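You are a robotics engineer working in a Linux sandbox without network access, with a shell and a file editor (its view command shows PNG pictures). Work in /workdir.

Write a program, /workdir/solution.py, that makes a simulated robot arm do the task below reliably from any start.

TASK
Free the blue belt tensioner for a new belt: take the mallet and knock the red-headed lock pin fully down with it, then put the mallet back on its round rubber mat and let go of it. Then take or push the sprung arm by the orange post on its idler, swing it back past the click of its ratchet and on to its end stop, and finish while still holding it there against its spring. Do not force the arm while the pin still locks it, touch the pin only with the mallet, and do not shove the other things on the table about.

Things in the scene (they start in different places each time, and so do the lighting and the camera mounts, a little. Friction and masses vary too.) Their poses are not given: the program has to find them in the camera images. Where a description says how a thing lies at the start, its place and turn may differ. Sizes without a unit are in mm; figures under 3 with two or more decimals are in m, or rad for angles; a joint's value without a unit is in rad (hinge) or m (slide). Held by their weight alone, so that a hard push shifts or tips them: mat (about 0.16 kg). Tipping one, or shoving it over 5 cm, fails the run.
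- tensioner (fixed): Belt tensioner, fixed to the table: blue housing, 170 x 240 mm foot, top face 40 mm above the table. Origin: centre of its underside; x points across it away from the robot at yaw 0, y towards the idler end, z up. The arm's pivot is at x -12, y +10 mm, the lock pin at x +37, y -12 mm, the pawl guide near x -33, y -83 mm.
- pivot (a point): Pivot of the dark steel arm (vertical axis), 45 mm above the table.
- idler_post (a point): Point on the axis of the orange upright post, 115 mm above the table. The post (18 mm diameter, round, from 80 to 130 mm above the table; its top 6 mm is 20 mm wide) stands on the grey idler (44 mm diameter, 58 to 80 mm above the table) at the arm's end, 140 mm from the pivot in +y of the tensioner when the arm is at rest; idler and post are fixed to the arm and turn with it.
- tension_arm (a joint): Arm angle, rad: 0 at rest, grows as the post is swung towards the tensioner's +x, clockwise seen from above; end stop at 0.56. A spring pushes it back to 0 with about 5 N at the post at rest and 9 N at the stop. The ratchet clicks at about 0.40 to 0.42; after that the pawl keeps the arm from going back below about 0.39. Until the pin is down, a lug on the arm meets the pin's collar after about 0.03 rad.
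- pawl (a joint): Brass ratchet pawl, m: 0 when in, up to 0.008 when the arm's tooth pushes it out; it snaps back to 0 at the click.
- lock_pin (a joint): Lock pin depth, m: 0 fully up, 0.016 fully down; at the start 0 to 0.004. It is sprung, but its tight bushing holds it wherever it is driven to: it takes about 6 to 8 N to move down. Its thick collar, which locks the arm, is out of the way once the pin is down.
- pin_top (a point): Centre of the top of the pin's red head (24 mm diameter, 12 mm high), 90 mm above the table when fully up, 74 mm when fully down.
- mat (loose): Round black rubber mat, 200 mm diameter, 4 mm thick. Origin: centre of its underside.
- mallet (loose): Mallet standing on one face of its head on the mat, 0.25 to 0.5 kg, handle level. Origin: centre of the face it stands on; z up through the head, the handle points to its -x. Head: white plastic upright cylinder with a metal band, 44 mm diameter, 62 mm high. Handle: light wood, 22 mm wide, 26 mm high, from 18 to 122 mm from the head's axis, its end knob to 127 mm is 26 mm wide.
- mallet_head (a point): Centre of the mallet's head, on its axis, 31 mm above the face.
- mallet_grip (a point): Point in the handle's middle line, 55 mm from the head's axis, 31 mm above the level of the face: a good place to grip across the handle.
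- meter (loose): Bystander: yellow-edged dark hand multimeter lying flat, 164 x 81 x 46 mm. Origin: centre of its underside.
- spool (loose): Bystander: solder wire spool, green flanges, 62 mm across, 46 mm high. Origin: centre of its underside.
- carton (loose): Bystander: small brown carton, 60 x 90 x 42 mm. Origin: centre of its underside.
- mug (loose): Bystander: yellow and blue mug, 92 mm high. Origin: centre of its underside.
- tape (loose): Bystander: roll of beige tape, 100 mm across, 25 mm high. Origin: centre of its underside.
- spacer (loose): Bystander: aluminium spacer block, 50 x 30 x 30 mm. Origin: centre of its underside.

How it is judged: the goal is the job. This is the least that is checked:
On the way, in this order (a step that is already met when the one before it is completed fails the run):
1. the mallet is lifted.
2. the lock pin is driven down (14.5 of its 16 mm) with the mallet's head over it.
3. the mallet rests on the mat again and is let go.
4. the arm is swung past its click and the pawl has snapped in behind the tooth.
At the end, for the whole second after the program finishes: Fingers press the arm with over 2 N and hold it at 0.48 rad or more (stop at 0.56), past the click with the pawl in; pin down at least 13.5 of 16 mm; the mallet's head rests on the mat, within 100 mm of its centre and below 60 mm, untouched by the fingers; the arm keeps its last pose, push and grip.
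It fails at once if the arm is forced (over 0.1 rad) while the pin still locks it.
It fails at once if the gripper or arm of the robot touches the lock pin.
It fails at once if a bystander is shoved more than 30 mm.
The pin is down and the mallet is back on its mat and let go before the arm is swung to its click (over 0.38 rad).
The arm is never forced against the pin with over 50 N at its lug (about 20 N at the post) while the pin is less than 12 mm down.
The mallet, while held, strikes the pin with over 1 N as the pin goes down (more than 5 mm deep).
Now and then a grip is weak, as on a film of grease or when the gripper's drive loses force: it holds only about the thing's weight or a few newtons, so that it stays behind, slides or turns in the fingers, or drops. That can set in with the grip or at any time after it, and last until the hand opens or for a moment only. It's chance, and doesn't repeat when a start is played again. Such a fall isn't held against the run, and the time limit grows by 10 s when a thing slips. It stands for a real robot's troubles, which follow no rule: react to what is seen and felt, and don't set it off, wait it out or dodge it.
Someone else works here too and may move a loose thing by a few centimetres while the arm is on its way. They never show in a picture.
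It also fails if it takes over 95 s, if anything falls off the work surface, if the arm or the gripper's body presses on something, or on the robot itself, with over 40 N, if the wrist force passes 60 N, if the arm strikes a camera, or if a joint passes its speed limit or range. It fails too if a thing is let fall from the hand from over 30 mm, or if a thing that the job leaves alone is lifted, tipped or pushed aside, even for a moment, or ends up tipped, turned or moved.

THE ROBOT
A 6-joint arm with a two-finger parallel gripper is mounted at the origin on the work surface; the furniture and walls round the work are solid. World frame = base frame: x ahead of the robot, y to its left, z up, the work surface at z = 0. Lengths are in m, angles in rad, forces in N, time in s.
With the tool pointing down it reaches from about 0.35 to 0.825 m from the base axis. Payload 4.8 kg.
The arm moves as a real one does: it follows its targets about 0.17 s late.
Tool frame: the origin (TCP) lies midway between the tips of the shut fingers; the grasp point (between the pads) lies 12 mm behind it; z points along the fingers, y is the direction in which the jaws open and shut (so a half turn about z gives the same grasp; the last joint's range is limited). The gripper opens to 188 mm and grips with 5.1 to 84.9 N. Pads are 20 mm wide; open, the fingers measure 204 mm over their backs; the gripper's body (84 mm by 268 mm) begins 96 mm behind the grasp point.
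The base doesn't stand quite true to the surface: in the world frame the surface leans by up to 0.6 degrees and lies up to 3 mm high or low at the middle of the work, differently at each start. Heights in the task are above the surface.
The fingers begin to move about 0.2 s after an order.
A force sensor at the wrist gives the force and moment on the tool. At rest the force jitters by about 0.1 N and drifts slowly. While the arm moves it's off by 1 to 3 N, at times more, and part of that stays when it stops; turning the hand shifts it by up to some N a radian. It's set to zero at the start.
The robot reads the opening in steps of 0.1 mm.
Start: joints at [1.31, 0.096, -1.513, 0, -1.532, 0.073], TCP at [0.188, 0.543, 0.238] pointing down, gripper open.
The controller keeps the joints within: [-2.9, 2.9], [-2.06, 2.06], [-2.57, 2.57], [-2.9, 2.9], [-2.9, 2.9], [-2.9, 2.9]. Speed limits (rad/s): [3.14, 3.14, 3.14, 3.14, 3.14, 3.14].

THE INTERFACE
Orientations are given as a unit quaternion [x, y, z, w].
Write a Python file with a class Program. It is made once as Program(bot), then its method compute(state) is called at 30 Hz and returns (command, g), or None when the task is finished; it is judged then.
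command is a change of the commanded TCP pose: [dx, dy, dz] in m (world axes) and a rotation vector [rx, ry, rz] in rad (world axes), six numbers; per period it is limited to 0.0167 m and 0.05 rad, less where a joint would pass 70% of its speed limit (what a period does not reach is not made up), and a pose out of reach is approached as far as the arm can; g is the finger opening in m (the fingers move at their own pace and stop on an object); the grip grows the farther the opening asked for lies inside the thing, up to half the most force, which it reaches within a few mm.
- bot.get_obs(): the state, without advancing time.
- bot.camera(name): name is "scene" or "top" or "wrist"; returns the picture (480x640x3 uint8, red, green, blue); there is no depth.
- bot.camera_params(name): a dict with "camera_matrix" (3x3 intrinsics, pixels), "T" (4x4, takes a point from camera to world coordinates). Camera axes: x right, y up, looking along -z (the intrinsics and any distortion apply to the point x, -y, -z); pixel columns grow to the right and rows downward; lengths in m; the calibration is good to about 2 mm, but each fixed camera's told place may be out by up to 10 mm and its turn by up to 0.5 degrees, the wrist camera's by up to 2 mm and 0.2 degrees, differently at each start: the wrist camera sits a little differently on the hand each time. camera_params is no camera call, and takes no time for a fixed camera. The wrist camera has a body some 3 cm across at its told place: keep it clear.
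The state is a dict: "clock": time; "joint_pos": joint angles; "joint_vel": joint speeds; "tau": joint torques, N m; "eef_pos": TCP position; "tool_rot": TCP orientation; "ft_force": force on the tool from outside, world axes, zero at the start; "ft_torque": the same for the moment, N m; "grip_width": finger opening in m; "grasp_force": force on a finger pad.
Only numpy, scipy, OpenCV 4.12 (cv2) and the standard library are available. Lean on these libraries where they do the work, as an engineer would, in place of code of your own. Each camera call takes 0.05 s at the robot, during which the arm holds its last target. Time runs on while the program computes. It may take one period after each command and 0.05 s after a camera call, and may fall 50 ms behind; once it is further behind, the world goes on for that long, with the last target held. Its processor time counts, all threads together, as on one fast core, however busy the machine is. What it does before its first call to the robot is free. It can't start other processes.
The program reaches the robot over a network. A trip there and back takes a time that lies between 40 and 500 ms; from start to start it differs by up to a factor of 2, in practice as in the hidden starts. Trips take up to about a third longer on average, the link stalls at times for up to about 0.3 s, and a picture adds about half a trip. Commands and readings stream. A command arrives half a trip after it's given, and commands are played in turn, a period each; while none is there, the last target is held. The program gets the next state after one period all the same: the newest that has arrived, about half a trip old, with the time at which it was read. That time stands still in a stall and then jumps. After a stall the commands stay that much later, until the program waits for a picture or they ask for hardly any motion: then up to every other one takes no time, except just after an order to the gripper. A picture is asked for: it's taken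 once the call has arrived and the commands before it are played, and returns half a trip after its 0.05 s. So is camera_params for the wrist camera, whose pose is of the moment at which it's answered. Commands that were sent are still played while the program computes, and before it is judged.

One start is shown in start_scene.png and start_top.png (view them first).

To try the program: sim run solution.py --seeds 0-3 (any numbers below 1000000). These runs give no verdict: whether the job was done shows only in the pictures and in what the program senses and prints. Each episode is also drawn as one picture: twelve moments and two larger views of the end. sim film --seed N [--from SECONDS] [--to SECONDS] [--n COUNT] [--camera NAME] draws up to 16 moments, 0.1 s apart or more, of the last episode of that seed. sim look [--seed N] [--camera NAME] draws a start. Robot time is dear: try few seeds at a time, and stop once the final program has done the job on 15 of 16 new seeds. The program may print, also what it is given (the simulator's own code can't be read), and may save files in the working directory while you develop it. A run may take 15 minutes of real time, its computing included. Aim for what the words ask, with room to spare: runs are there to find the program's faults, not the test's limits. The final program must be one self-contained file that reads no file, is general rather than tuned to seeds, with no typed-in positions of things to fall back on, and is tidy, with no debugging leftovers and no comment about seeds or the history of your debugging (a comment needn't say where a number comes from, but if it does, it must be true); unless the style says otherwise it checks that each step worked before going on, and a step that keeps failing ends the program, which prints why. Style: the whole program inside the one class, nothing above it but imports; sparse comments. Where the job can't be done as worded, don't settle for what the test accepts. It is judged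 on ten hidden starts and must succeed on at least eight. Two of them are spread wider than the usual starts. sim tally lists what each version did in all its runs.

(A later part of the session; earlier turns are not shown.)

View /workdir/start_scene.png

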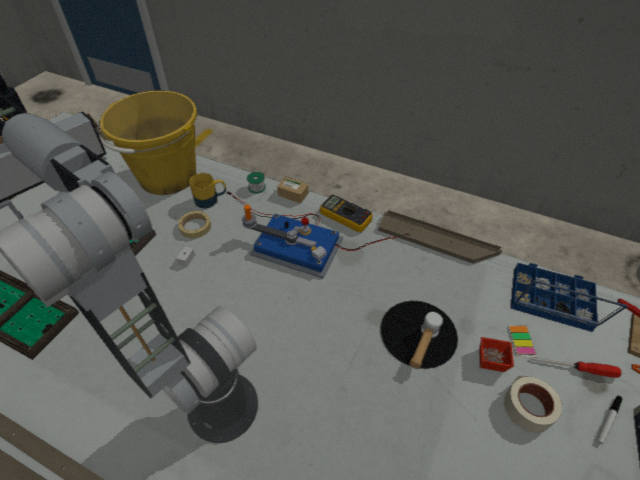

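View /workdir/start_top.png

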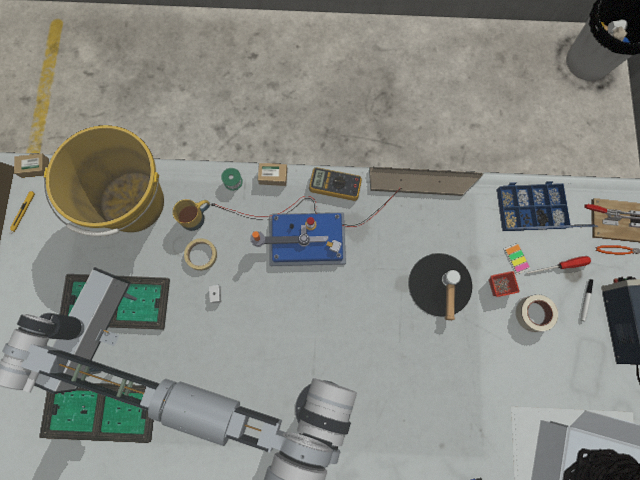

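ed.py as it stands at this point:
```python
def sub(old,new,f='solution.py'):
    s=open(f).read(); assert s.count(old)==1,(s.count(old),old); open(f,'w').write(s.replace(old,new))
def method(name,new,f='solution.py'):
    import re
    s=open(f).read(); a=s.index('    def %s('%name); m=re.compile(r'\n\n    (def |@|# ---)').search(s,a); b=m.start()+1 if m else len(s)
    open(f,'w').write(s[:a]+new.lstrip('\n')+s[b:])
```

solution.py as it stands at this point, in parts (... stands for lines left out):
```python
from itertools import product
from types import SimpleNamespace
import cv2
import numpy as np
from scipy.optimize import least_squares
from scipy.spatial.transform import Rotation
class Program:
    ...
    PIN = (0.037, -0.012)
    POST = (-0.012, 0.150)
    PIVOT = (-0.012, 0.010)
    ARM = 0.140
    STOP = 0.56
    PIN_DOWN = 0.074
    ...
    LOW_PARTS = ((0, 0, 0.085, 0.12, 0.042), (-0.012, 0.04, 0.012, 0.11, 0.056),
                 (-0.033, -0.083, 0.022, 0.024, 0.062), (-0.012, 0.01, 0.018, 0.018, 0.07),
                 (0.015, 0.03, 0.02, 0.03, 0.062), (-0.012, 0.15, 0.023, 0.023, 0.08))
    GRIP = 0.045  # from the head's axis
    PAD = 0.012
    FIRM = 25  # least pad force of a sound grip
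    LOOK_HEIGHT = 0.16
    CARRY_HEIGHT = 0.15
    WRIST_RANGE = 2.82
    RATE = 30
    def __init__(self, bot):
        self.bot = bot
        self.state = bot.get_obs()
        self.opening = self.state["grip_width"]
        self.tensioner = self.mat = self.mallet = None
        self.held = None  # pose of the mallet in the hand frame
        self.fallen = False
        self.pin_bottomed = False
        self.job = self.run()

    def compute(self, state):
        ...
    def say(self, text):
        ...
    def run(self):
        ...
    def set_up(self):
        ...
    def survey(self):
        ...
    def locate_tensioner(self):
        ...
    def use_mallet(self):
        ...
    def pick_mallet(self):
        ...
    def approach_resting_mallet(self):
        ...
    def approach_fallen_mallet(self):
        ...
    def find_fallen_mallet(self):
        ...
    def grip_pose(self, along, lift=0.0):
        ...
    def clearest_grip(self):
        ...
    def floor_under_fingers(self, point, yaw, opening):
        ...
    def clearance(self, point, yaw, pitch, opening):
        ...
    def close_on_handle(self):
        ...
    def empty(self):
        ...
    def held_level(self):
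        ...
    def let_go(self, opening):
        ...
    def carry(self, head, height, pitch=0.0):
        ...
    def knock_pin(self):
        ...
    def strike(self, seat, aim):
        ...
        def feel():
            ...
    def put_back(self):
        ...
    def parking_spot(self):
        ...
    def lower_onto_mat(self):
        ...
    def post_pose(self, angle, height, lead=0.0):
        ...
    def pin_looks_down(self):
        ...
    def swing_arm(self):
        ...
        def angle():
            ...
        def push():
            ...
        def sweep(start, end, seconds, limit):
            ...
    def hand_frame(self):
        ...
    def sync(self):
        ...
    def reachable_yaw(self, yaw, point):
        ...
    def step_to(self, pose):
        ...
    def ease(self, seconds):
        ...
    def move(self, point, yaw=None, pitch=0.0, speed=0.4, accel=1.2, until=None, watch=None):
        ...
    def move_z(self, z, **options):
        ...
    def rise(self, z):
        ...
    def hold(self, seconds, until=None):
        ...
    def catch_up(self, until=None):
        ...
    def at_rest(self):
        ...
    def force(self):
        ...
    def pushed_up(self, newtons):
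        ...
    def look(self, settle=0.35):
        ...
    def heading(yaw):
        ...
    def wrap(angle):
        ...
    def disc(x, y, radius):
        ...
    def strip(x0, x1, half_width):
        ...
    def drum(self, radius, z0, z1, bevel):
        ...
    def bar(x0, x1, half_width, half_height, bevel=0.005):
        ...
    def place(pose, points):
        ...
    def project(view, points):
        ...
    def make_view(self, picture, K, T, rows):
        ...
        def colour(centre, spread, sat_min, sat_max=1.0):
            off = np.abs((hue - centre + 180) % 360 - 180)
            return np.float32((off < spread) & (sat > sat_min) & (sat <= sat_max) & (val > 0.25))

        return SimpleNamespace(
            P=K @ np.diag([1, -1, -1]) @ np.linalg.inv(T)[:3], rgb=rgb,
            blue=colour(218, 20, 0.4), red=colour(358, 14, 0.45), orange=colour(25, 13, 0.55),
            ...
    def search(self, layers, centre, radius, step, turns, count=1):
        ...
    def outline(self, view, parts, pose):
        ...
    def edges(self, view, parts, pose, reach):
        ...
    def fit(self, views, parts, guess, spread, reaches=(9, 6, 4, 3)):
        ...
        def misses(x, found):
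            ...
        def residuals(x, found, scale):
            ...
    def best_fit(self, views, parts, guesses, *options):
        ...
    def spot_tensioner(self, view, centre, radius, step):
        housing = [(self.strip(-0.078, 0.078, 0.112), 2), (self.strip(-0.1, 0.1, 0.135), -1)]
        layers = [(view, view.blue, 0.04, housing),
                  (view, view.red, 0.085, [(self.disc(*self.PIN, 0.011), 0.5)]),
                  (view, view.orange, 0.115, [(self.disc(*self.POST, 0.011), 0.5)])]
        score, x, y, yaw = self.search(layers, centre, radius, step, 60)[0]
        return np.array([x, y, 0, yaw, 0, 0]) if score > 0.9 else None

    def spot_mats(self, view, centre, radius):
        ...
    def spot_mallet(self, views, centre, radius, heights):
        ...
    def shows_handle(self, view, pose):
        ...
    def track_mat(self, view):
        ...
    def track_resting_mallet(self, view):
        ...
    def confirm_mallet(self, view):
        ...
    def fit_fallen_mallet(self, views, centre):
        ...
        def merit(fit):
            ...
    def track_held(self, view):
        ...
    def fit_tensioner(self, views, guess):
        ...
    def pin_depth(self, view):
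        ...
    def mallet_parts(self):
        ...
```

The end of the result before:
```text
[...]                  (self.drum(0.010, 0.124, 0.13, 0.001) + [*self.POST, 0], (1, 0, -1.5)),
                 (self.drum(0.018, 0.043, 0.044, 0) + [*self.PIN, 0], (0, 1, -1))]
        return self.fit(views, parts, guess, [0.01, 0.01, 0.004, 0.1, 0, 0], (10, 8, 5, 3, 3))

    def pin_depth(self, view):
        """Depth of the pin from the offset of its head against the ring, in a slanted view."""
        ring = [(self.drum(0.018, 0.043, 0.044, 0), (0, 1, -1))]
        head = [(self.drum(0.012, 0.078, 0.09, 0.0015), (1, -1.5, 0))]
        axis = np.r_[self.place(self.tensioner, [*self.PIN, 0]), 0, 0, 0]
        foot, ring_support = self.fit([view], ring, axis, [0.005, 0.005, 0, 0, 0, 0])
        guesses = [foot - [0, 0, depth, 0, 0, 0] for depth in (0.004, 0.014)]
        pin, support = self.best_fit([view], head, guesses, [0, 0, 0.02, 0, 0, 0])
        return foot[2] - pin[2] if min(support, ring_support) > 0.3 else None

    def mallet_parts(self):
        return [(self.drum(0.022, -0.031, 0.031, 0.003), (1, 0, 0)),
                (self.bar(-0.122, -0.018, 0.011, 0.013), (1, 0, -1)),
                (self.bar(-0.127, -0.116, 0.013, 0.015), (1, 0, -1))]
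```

```bash
cd /workdir; python3 - <<'E'
from ed import *
sub('''        self.tensioner = self.mat = self.mallet = None
''','''        self.target = self.lag = self.wrist_matrix = self.wrist_mount = None
        self.tensioner = self.mat = self.mallet = None
''')
E
for s in $(seq 31 90); do sim look --seed $s --camera top | cut -d' ' -f2; done > looks.txt
cat > t7.py <<'E'
from solution import *
import pickle
np.set_printoptions(precision=2,suppress=True,linewidth=200)
class B:
    def get_obs(s): return dict(grip_width=.1)
    def camera_params(s,c): return s.p
    def camera(s,c): return s.im
class Q(Program):
    def search(s,*a):
        r=super().search(*a); s.sc.append(r[0][0]); return r
    def shows_handle(s,view,pose):
        for side in (0,-.028,.028):
            line = s.place(np.r_[pose[:5], 0], np.linspace([-0.115, side, 0.004], [-0.04, side, 0.004], 16))
            s.sc.append(cv2.remap(view.wood, np.float32(s.project(view, line))[None], None, cv2.INTER_LINEAR).mean())
        s.v=view
        return super().shows_handle(view,pose)
b=B(); s=Q(b); b.p=pickle.load(open('d/p0.pkl','rb'))['top'][1]; out=[]; S=[]
for n,f in enumerate(open('looks.txt').read().split()):
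    im=cv2.imread(f); b.im=im[...,::-1].copy(); s.sc=[]
    try:
        s.survey(); S.append(s.sc[:2]+s.sc[-4:]+[*s.tensioner[:2],s.wrap(s.tensioner[3]),*s.mat[:2]])
        for q in ([*s.PIN,.09],[*s.POST,.13]): cv2.circle(im,np.int32(s.project(s.v,s.place(s.tensioner,q))),6,(0,255,0))
        cv2.circle(im,np.int32(s.project(s.v,s.mallet[:3])),10,(0,0,255))
    except RuntimeError: print('FAIL',n+31,np.array(s.sc))
    o=im[170:330,190:510]; cv2.putText(o,str(n+31),(2,155),0,.5,(0,0,255)); out.append(o)
print(np.min(S,0),np.max(S,0),np.argmin(S,0)+31,np.argmax(S,0)+31,sep='\n')
cv2.imwrite('m.png',np.vstack([np.hstack(out[k:k+6]) for k in range(0,60,6)]))
E
python3 t7.py
```

View /workdir/m.png

```text
[ 1.    0.43  1.45  1.    0.    0.    0.44 -0.09 -0.52  0.34 -0.41]
[ 1.57  0.51  1.81  1.    0.    0.    0.58  0.2   0.63  0.57 -0.14]
[71 70 71 31 31 31 85 86 40 42 71]
[74 63 76 31 31 31 76 32 61 58 62]
```

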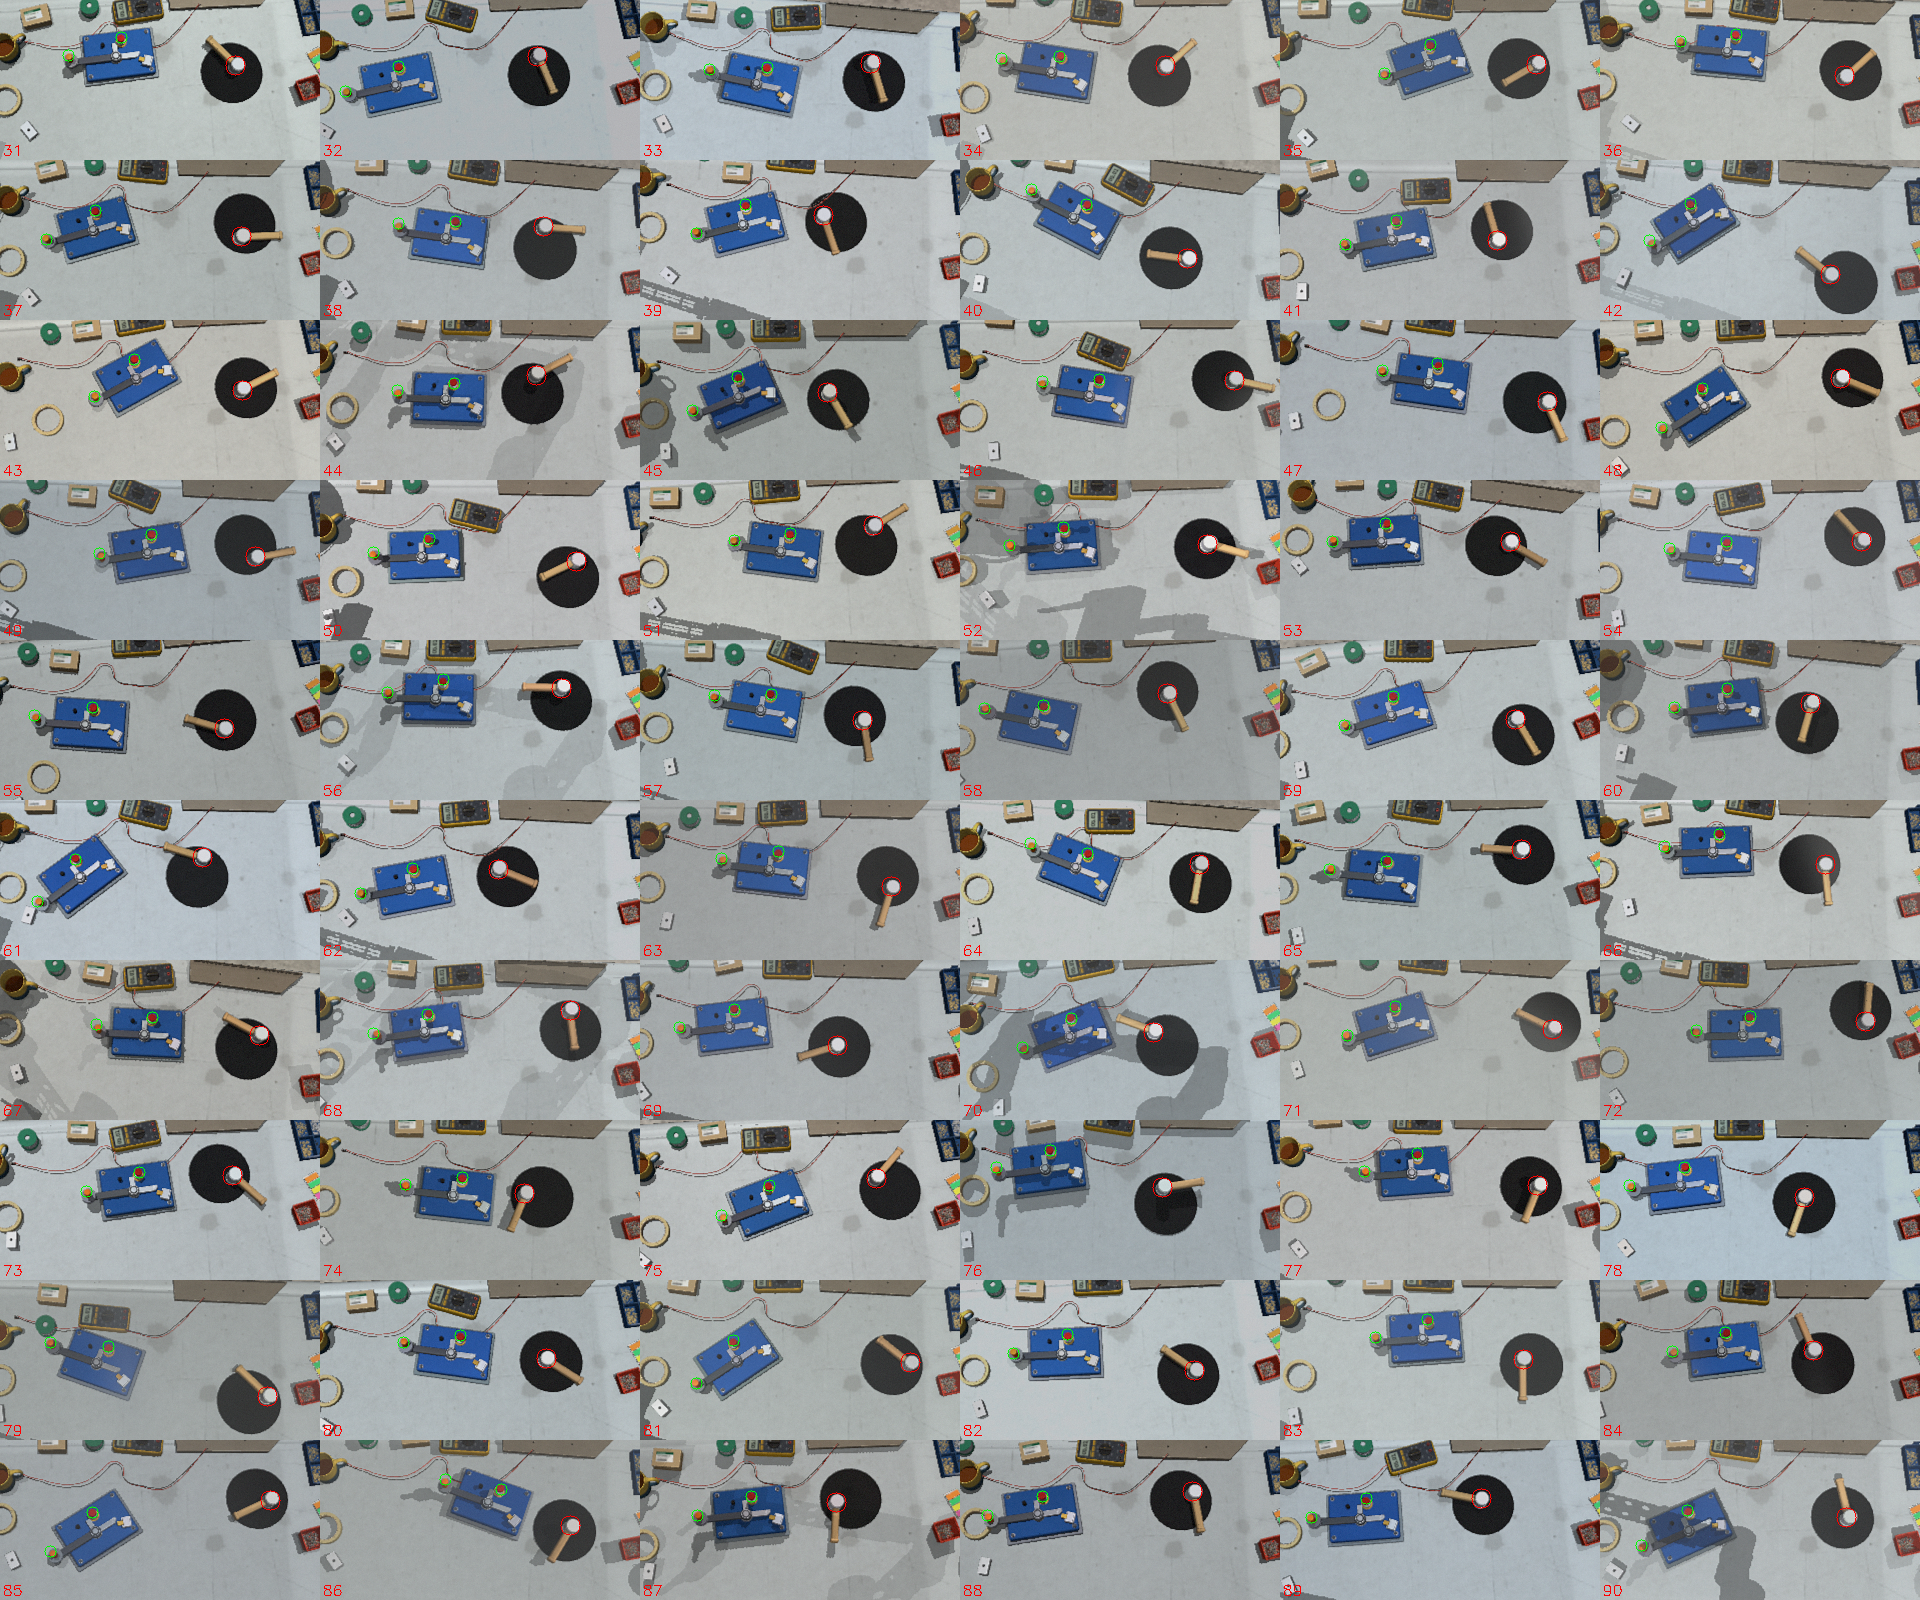

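```bash
cd /workdir; python3 - <<'E'
from ed import *
sub('blue=colour(218, 20, 0.4), red=colour(358, 14, 0.45), orange=colour(25, 13, 0.55)','blue=colour(218, 20, 0.3), red=colour(358, 14, 0.38), orange=colour(25, 13, 0.48)')
sub('if score > 0.9 else None','if score > 0.7 else None')
E
python3 t7.py; sim run solution.py --seeds 40,42,71,74,79,86
```

```text
[ 1.29  0.43  1.45  1.    0.    0.    0.44 -0.09 -0.52  0.34 -0.41]
[ 1.65  0.51  1.81  1.    0.    0.    0.58  0.2   0.63  0.57 -0.14]
[71 70 71 31 31 31 85 86 40 42 71]
[74 63 76 31 31 31 76 32 61 58 62]
seed 40: ran (37.86 s, 0.81 s of it while the program computed)
  peaks (forces smoothed over 0.04 s; joint_speed as a share of its limit): {'wrist_N': 16.93, 'joint_speed': 0.32}
  printed:
     13.7 s  mallet lifted
     18.5 s  knock: 19 N, -2.3 mm from the seat
     24.9 s  mallet put down, its head 31 mm from the mat's centre
     27.7 s  pin seen 16.4 mm down
     36.3 s  done: holding the arm at its end stop, 0.56 rad, with 15 N
seed 42: ran (41.48 s, 0.82 s of it while the program computed)
  peaks (forces smoothed over 0.04 s; joint_speed as a share of its limit): {'wrist_N': 22.58, 'joint_speed': 0.34}
  printed:
     14.9 s  mallet lifted
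     20.3 s  knock: 19 N, -1.7 mm from the seat
     27.8 s  mallet put down, its head 32 mm from the mat's centre
     31.1 s  pin seen 16.4 mm down
     39.9 s  done: holding the arm at its end stop, 0.57 rad, with 19 N
seed 71: ran (39.8 s, 0.82 s of it while the program computed)
  peaks (forces smoothed over 0.04 s; joint_speed as a share of its limit): {'wrist_N': 19.26, 'joint_speed': 0.32}
  printed:
     14.0 s  mallet lifted
     19.4 s  knock: 21 N, -1.2 mm from the seat
     26.4 s  mallet put down, its head 31 mm from the mat's centre
     29.9 s  pin seen 16.6 mm down
     38.2 s  done: holding the arm at its end stop, 0.57 rad, with 16 N
seed 74: ran (37.89 s, 1.32 s of it while the program computed)
  peaks (forces smoothed over 0.04 s; joint_speed as a share of its limit): {'wrist_N': 20.34, 'joint_speed': 0.57}
  printed:
     13.2 s  mallet lifted
     18.1 s  knock: 20 N, -2.3 mm from the seat
     24.4 s  mallet put down, its head 33 mm from the mat's centre
     27.2 s  pin seen 16.2 mm down
     36.3 s  done: holding the arm at its end stop, 0.57 rad, with 17 N
seed 79: ran (38.04 s, 0.78 s of it while the program computed)
  peaks (forces smoothed over 0.04 s; joint_speed as a share of its limit): {'wrist_N': 16.53, 'joint_speed': 0.28}
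  printed:
     13.3 s  mallet lifted
     18.5 s  knock: 19 N, -1.9 mm from the seat
     25.1 s  mallet put down, its head 30 mm from the mat's centre
     28.3 s  pin seen 17.1 mm down
     36.5 s  done: holding the arm at its end stop, 0.57 rad, with 15 N
seed 86: ran (33.72 s, 0.8 s of it while the program computed)
  peaks (forces smoothed over 0.04 s; joint_speed as a share of its limit): {'wrist_N': 22.11, 'joint_speed': 0.57}
  printed:
     12.0 s  mallet lifted
     16.1 s  knock: 26 N, -0.9 mm from the seat
     21.7 s  mallet put down, its head 31 mm from the mat's centre
     24.4 s  pin seen 15.9 mm down
     32.2 s  done: holding the arm at its end stop, 0.57 rad, with 15 N
seed 40 drawn, picture: /workdir/pics/film_28_40.png
seed 42 drawn, picture: /workdir/pics/film_28_42.png
seed 71 drawn, picture: /workdir/pics/film_28_71.png
seed 74 drawn, picture: /workdir/pics/film_28_74.png
seed 79 drawn, picture: /workdir/pics/film_28_79.png
seed 86 drawn, picture: /workdir/pics/film_28_86.png
6 run
```

View /workdir/pics/film_28_40.png

```bash
cd /workdir; sim run solution.py --seeds 7001-7010; sim tally
```

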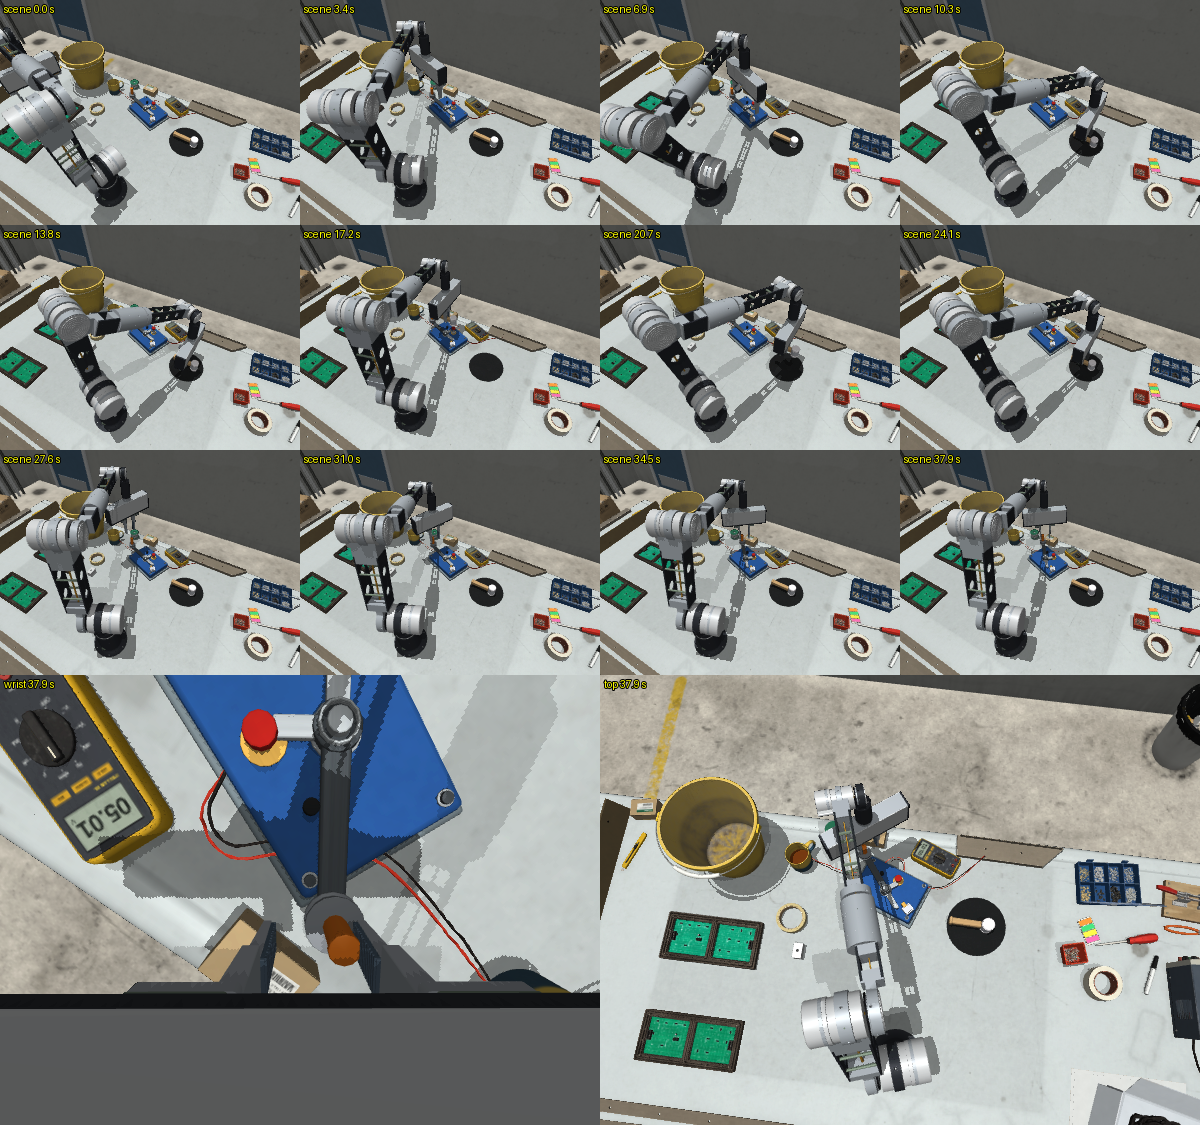

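```text
seed 7001: ran (37.48 s, 1.35 s of it while the program computed)
  peaks (forces smoothed over 0.04 s; joint_speed as a share of its limit): {'wrist_N': 16.63, 'joint_speed': 0.38}
  printed:
     14.7 s  mallet lifted
     19.5 s  knock: 18 N, -2.3 mm from the seat
     25.3 s  mallet put down, its head 31 mm from the mat's centre
     27.9 s  pin seen 16.2 mm down
     36.0 s  done: holding the arm at its end stop, 0.58 rad, with 15 N
seed 7002: ran (40.06 s, 0.83 s of it while the program computed)
  peaks (forces smoothed over 0.04 s; joint_speed as a share of its limit): {'wrist_N': 18.44, 'joint_speed': 0.38}
  printed:
     15.2 s  mallet lifted
     19.9 s  knock: 21 N, -1.7 mm from the seat
     26.4 s  mallet put down, its head 30 mm from the mat's centre
     29.3 s  pin seen 17.0 mm down
     38.4 s  done: holding the arm at its end stop, 0.58 rad, with 17 N
seed 7003: ran (39.36 s, 0.81 s of it while the program computed)
  peaks (forces smoothed over 0.04 s; joint_speed as a share of its limit): {'wrist_N': 17.7, 'joint_speed': 0.54}
  printed:
     13.8 s  mallet lifted
     18.1 s  knock: 21 N, -1.3 mm from the seat
     23.9 s  mallet put down, its head 30 mm from the mat's centre
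     29.1 s  pin seen 17.0 mm down
     37.8 s  done: holding the arm at its end stop, 0.56 rad, with 14 N
seed 7004: ran (39.16 s, 0.83 s of it while the program computed)
  peaks (forces smoothed over 0.04 s; joint_speed as a share of its limit): {'wrist_N': 18.31, 'joint_speed': 0.32}
  printed:
     14.4 s  mallet lifted
     19.1 s  knock: 20 N, -1.9 mm from the seat
     25.7 s  mallet put down, its head 30 mm from the mat's centre
     28.6 s  pin seen 16.7 mm down
     37.5 s  done: holding the arm at its end stop, 0.57 rad, with 16 N
seed 7005: ran (38.27 s, 0.77 s of it while the program computed)
  peaks (forces smoothed over 0.04 s; joint_speed as a share of its limit): {'wrist_N': 22.79, 'joint_speed': 0.61}
  printed:
     12.5 s  mallet lifted
     17.8 s  knock: 26 N, -1.3 mm from the seat
     24.2 s  mallet put down, its head 30 mm from the mat's centre
     28.1 s  pin seen 16.9 mm down
     36.8 s  done: holding the arm at its end stop, 0.58 rad, with 14 N
seed 7006: ran (39.08 s, 0.8 s of it while the program computed)
  peaks (forces smoothed over 0.04 s; joint_speed as a share of its limit): {'wrist_N': 21.04, 'joint_speed': 0.38}
  printed:
     15.1 s  mallet lifted
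     19.9 s  knock: 21 N, -1.7 mm from the seat
     26.1 s  mallet put down, its head 32 mm from the mat's centre
     29.3 s  pin seen 15.9 mm down
     37.6 s  done: holding the arm at its end stop, 0.57 rad, with 18 N
seed 7007: ran (40.5 s, 0.88 s of it while the program computed)
  peaks (forces smoothed over 0.04 s; joint_speed as a share of its limit): {'wrist_N': 16.57, 'joint_speed': 0.3}
  printed:
     14.0 s  mallet lifted
     19.5 s  knock: 20 N, -1.6 mm from the seat
     26.7 s  mallet put down, its head 32 mm from the mat's centre
     30.3 s  pin seen 16.4 mm down
     39.0 s  done: holding the arm at its end stop, 0.58 rad, with 16 N
seed 7008: ran (37.68 s, 0.84 s of it while the program computed)
  peaks (forces smoothed over 0.04 s; joint_speed as a share of its limit): {'wrist_N': 18.56, 'joint_speed': 0.35}
  printed:
     13.6 s  mallet lifted
     18.3 s  knock: 22 N, -1.4 mm from the seat
     24.6 s  mallet put down, its head 31 mm from the mat's centre
     27.3 s  pin seen 16.3 mm down
     36.0 s  done: holding the arm at its end stop, 0.57 rad, with 16 N
seed 7009: ran (38.25 s, 0.78 s of it while the program computed)
  peaks (forces smoothed over 0.04 s; joint_speed as a share of its limit): {'wrist_N': 19.06, 'joint_speed': 0.6}
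  printed:
     13.5 s  mallet lifted
     18.1 s  knock: 23 N, -1.7 mm from the seat
     24.2 s  mallet put down, its head 30 mm from the mat's centre
     27.8 s  pin seen 16.5 mm down
     36.6 s  done: holding the arm at its end stop, 0.58 rad, with 16 N
seed 7010: ran (32.96 s, 0.78 s of it while the program computed)
  peaks (forces smoothed over 0.04 s; joint_speed as a share of its limit): {'wrist_N': 25.43, 'joint_speed': 0.49}
  printed:
     11.4 s  mallet lifted
     15.6 s  knock: 29 N, -1.4 mm from the seat
     21.3 s  mallet put down, its head 31 mm from the mat's centre
     23.8 s  pin seen 16.6 mm down
     31.5 s  done: holding the arm at its end stop, 0.56 rad, with 18 N
seed 7001 drawn, picture: /workdir/pics/film_38_7001.png
seed 7002 drawn, picture: /workdir/pics/film_38_7002.png
seed 7003 drawn, picture: /workdir/pics/film_38_7003.png
seed 7004 drawn, picture: /workdir/pics/film_38_7004.png
seed 7005 drawn, picture: /workdir/pics/film_38_7005.png
seed 7006 drawn, picture: /workdir/pics/film_38_7006.png
seed 7007 drawn, picture: /workdir/pics/film_38_7007.png
seed 7008 drawn, picture: /workdir/pics/film_38_7008.png
seed 7009 drawn, picture: /workdir/pics/film_38_7009.png
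seed 7010 drawn, picture: /workdir/pics/film_38_7010.png
10 run
versions 1-2: 3 runs
version 3, try.py: 1 runs, on seeds 0; peak wrist force 16 N, highest fall 0 mm, largest shift of a thing to be left alone 0 mm
version 4, try.py: 4 runs, on seeds 1-4; peak wrist force 28 N, highest fall 0 mm, largest shift of a thing to be left alone 0 mm
version 5, try.py: 6 runs, on seeds 1-2,5,11,20,25; peak wrist force 20 N, highest fall 0 mm, largest shift of a thing to be left alone 0 mm
version 6, inj_a.py: 1 runs, on seeds 7; peak wrist force 34 N, highest fall 77 mm, largest shift of a thing to be left alone 0 mm
version 7, inj_b.py: 1 runs, on seeds 8; peak wrist force 19 N, highest fall 36 mm, largest shift of a thing to be left alone 0 mm
version 8, inj_c.py: 1 runs, on seeds 9; peak wrist force 18 N, highest fall 0 mm, largest shift of a thing to be left alone 0 mm
version 9, inj_d.py: 1 runs, on seeds 10; peak wrist force 18 N, highest fall 85 mm, largest shift of a thing to be left alone 0 mm
version 10, inj_a.py: 1 runs, on seeds 7; peak wrist force 19 N, highest fall 77 mm, largest shift of a thing to be left alone 0 mm
version 11, inj_b.py: 1 runs, on seeds 12; peak wrist force 42 N, highest fall 29 mm, largest shift of a thing to be left alone 12 mm
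version 12, inj_c.py: 1 runs, on seeds 13; peak wrist force 20 N, highest fall 0 mm, largest shift of a thing to be left alone 0 mm
version 13, inj_d.py: 1 runs, on seeds 14; peak wrist force 18 N, highest fall 87 mm, largest shift of a thing to be left alone 0 mm
version 14, solution.py as it stands: 16 runs, on seeds 40,42,71,74,79,86,7001-7010; peak wrist force 25 N, highest fall 0 mm, largest shift of a thing to be left alone 0 mm
```

```bash
cd /workdir; python3 - <<'E'
import cv2,numpy as np
F=[f'pics/film_28_{s}.png' for s in (40,42,71,74,79,86)]+[f'pics/film_38_{s}.png' for s in range(7001,7011)]
O=[]
for f in F:
    im=cv2.imread(f); a=cv2.resize(im[675:1005,150:480],(240,240),interpolation=cv2.INTER_AREA); b=cv2.resize(im[830:975,800:1050],(400,240),interpolation=cv2.INTER_CUBIC)
    o=np.hstack([a,b]); cv2.putText(o,f.split('_')[-1][:-4],(3,20),0,.7,(0,0,255),2); O.append(o)
O+=[0*O[0]]*2
cv2.imwrite('m.png',np.vstack([np.hstack(O[k:k+3]) for k in range(0,18,3)]))
E
mkdir -p dev; mv a1.py base.py dev.py ed.py g.py inj*.py p0.py p1.py show.py t?.py try.py o.txt looks.txt d dev/; rm -rf __pycache__; grep -n "print\|open(\|seed\|pickle" solution.py; wc -l solution.py; sim tally | tail -1
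```

View /workdir/m.png

```text
56:        print(f"{self.state['clock']:5.1f} s  {text}")
803 solution.py
version 14, solution.py as it stands: 16 runs, on seeds 40,42,71,74,79,86,7001-7010; peak wrist force 25 N, highest fall 0 mm, largest shift of a thing to be left alone 0 mm
```

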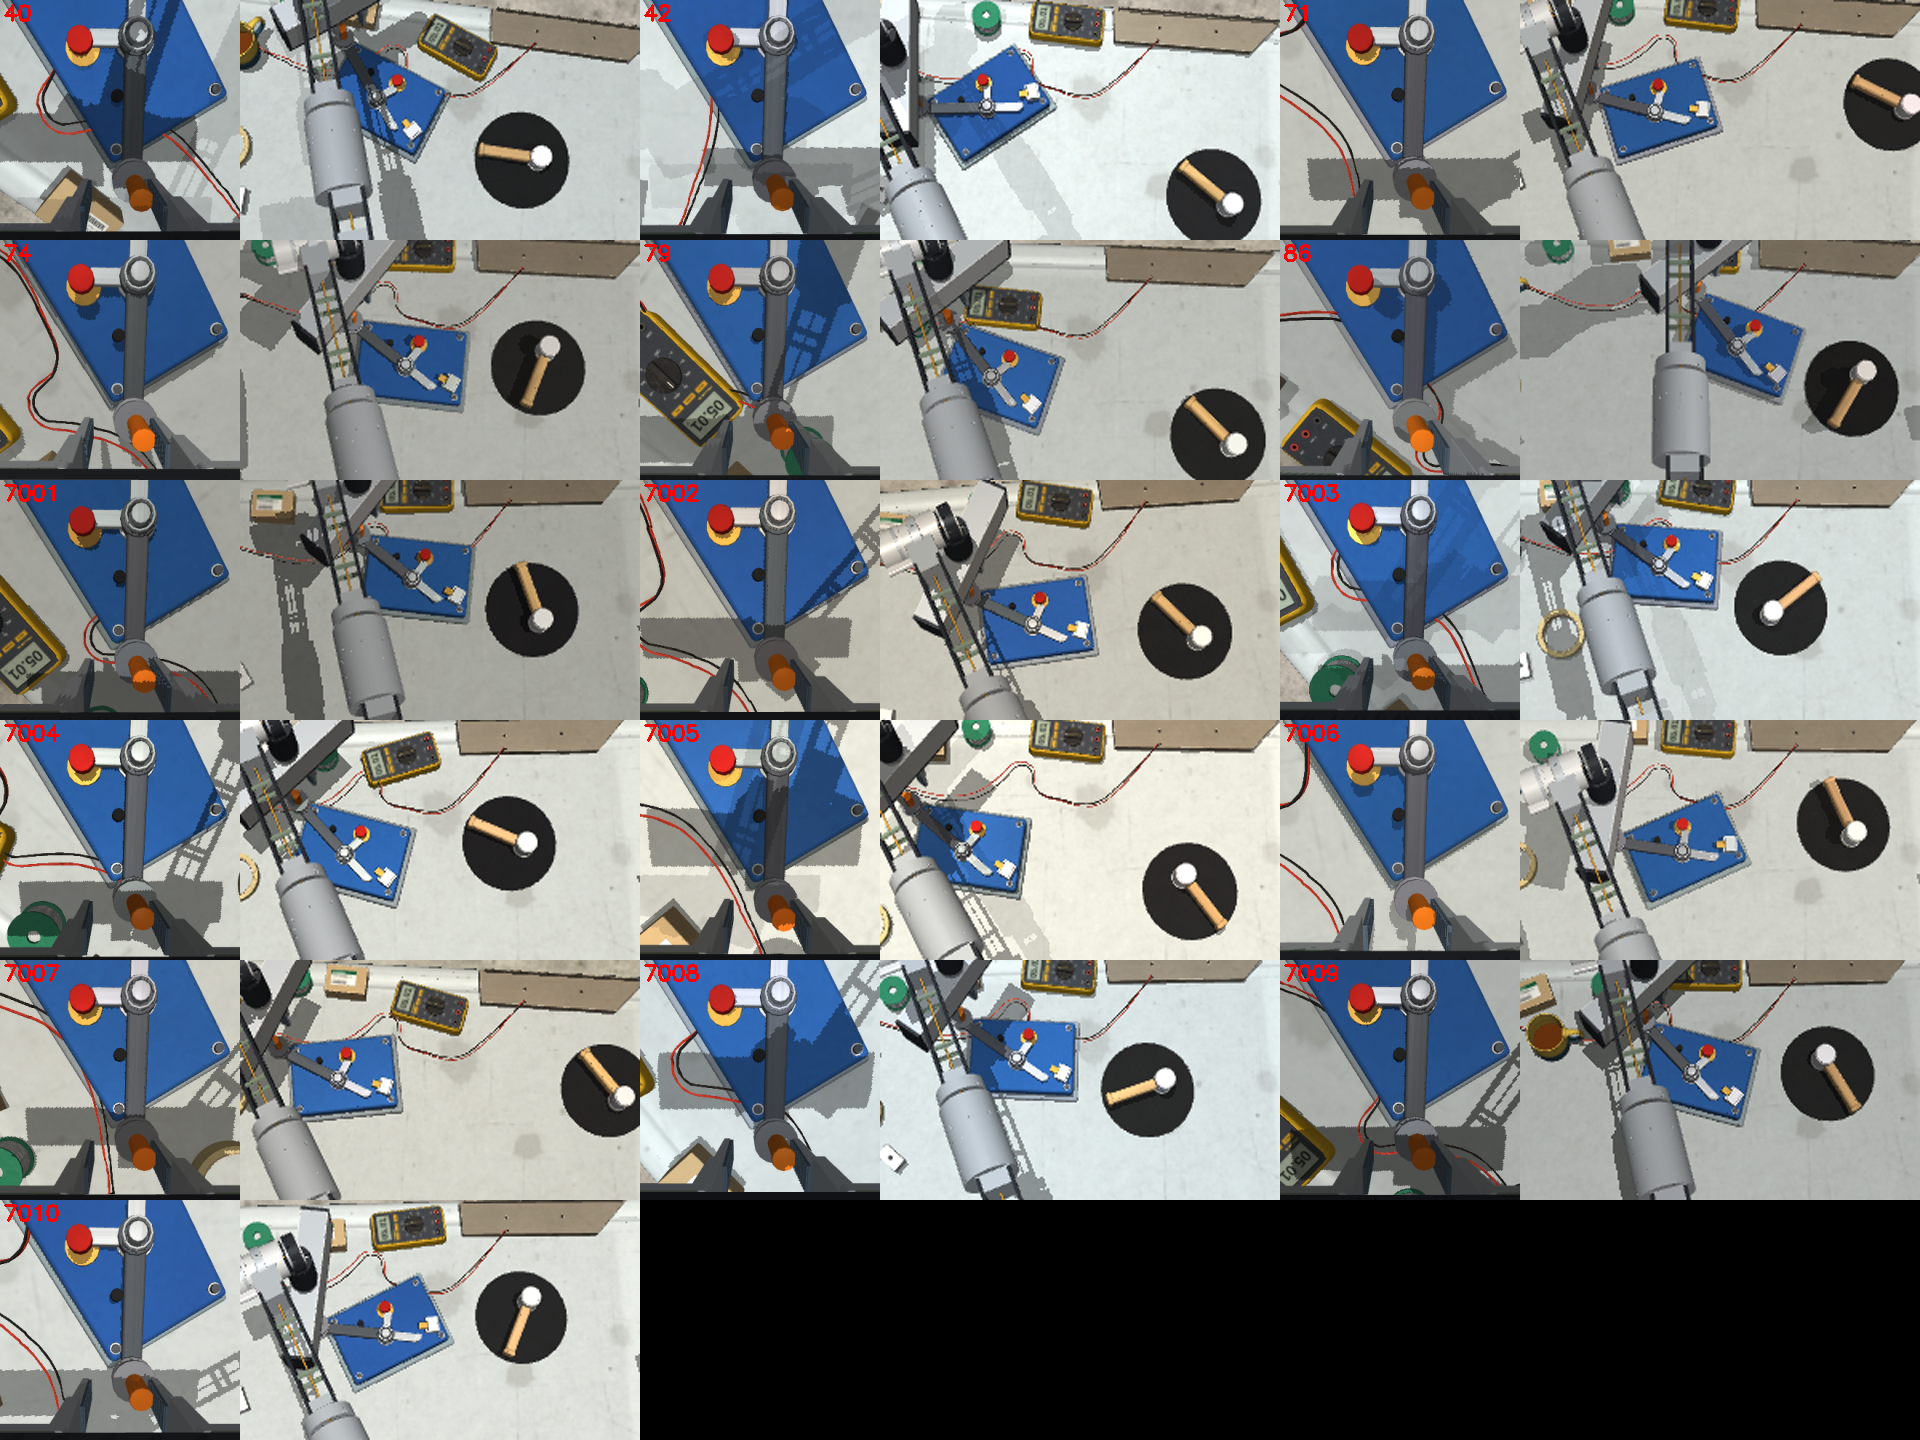

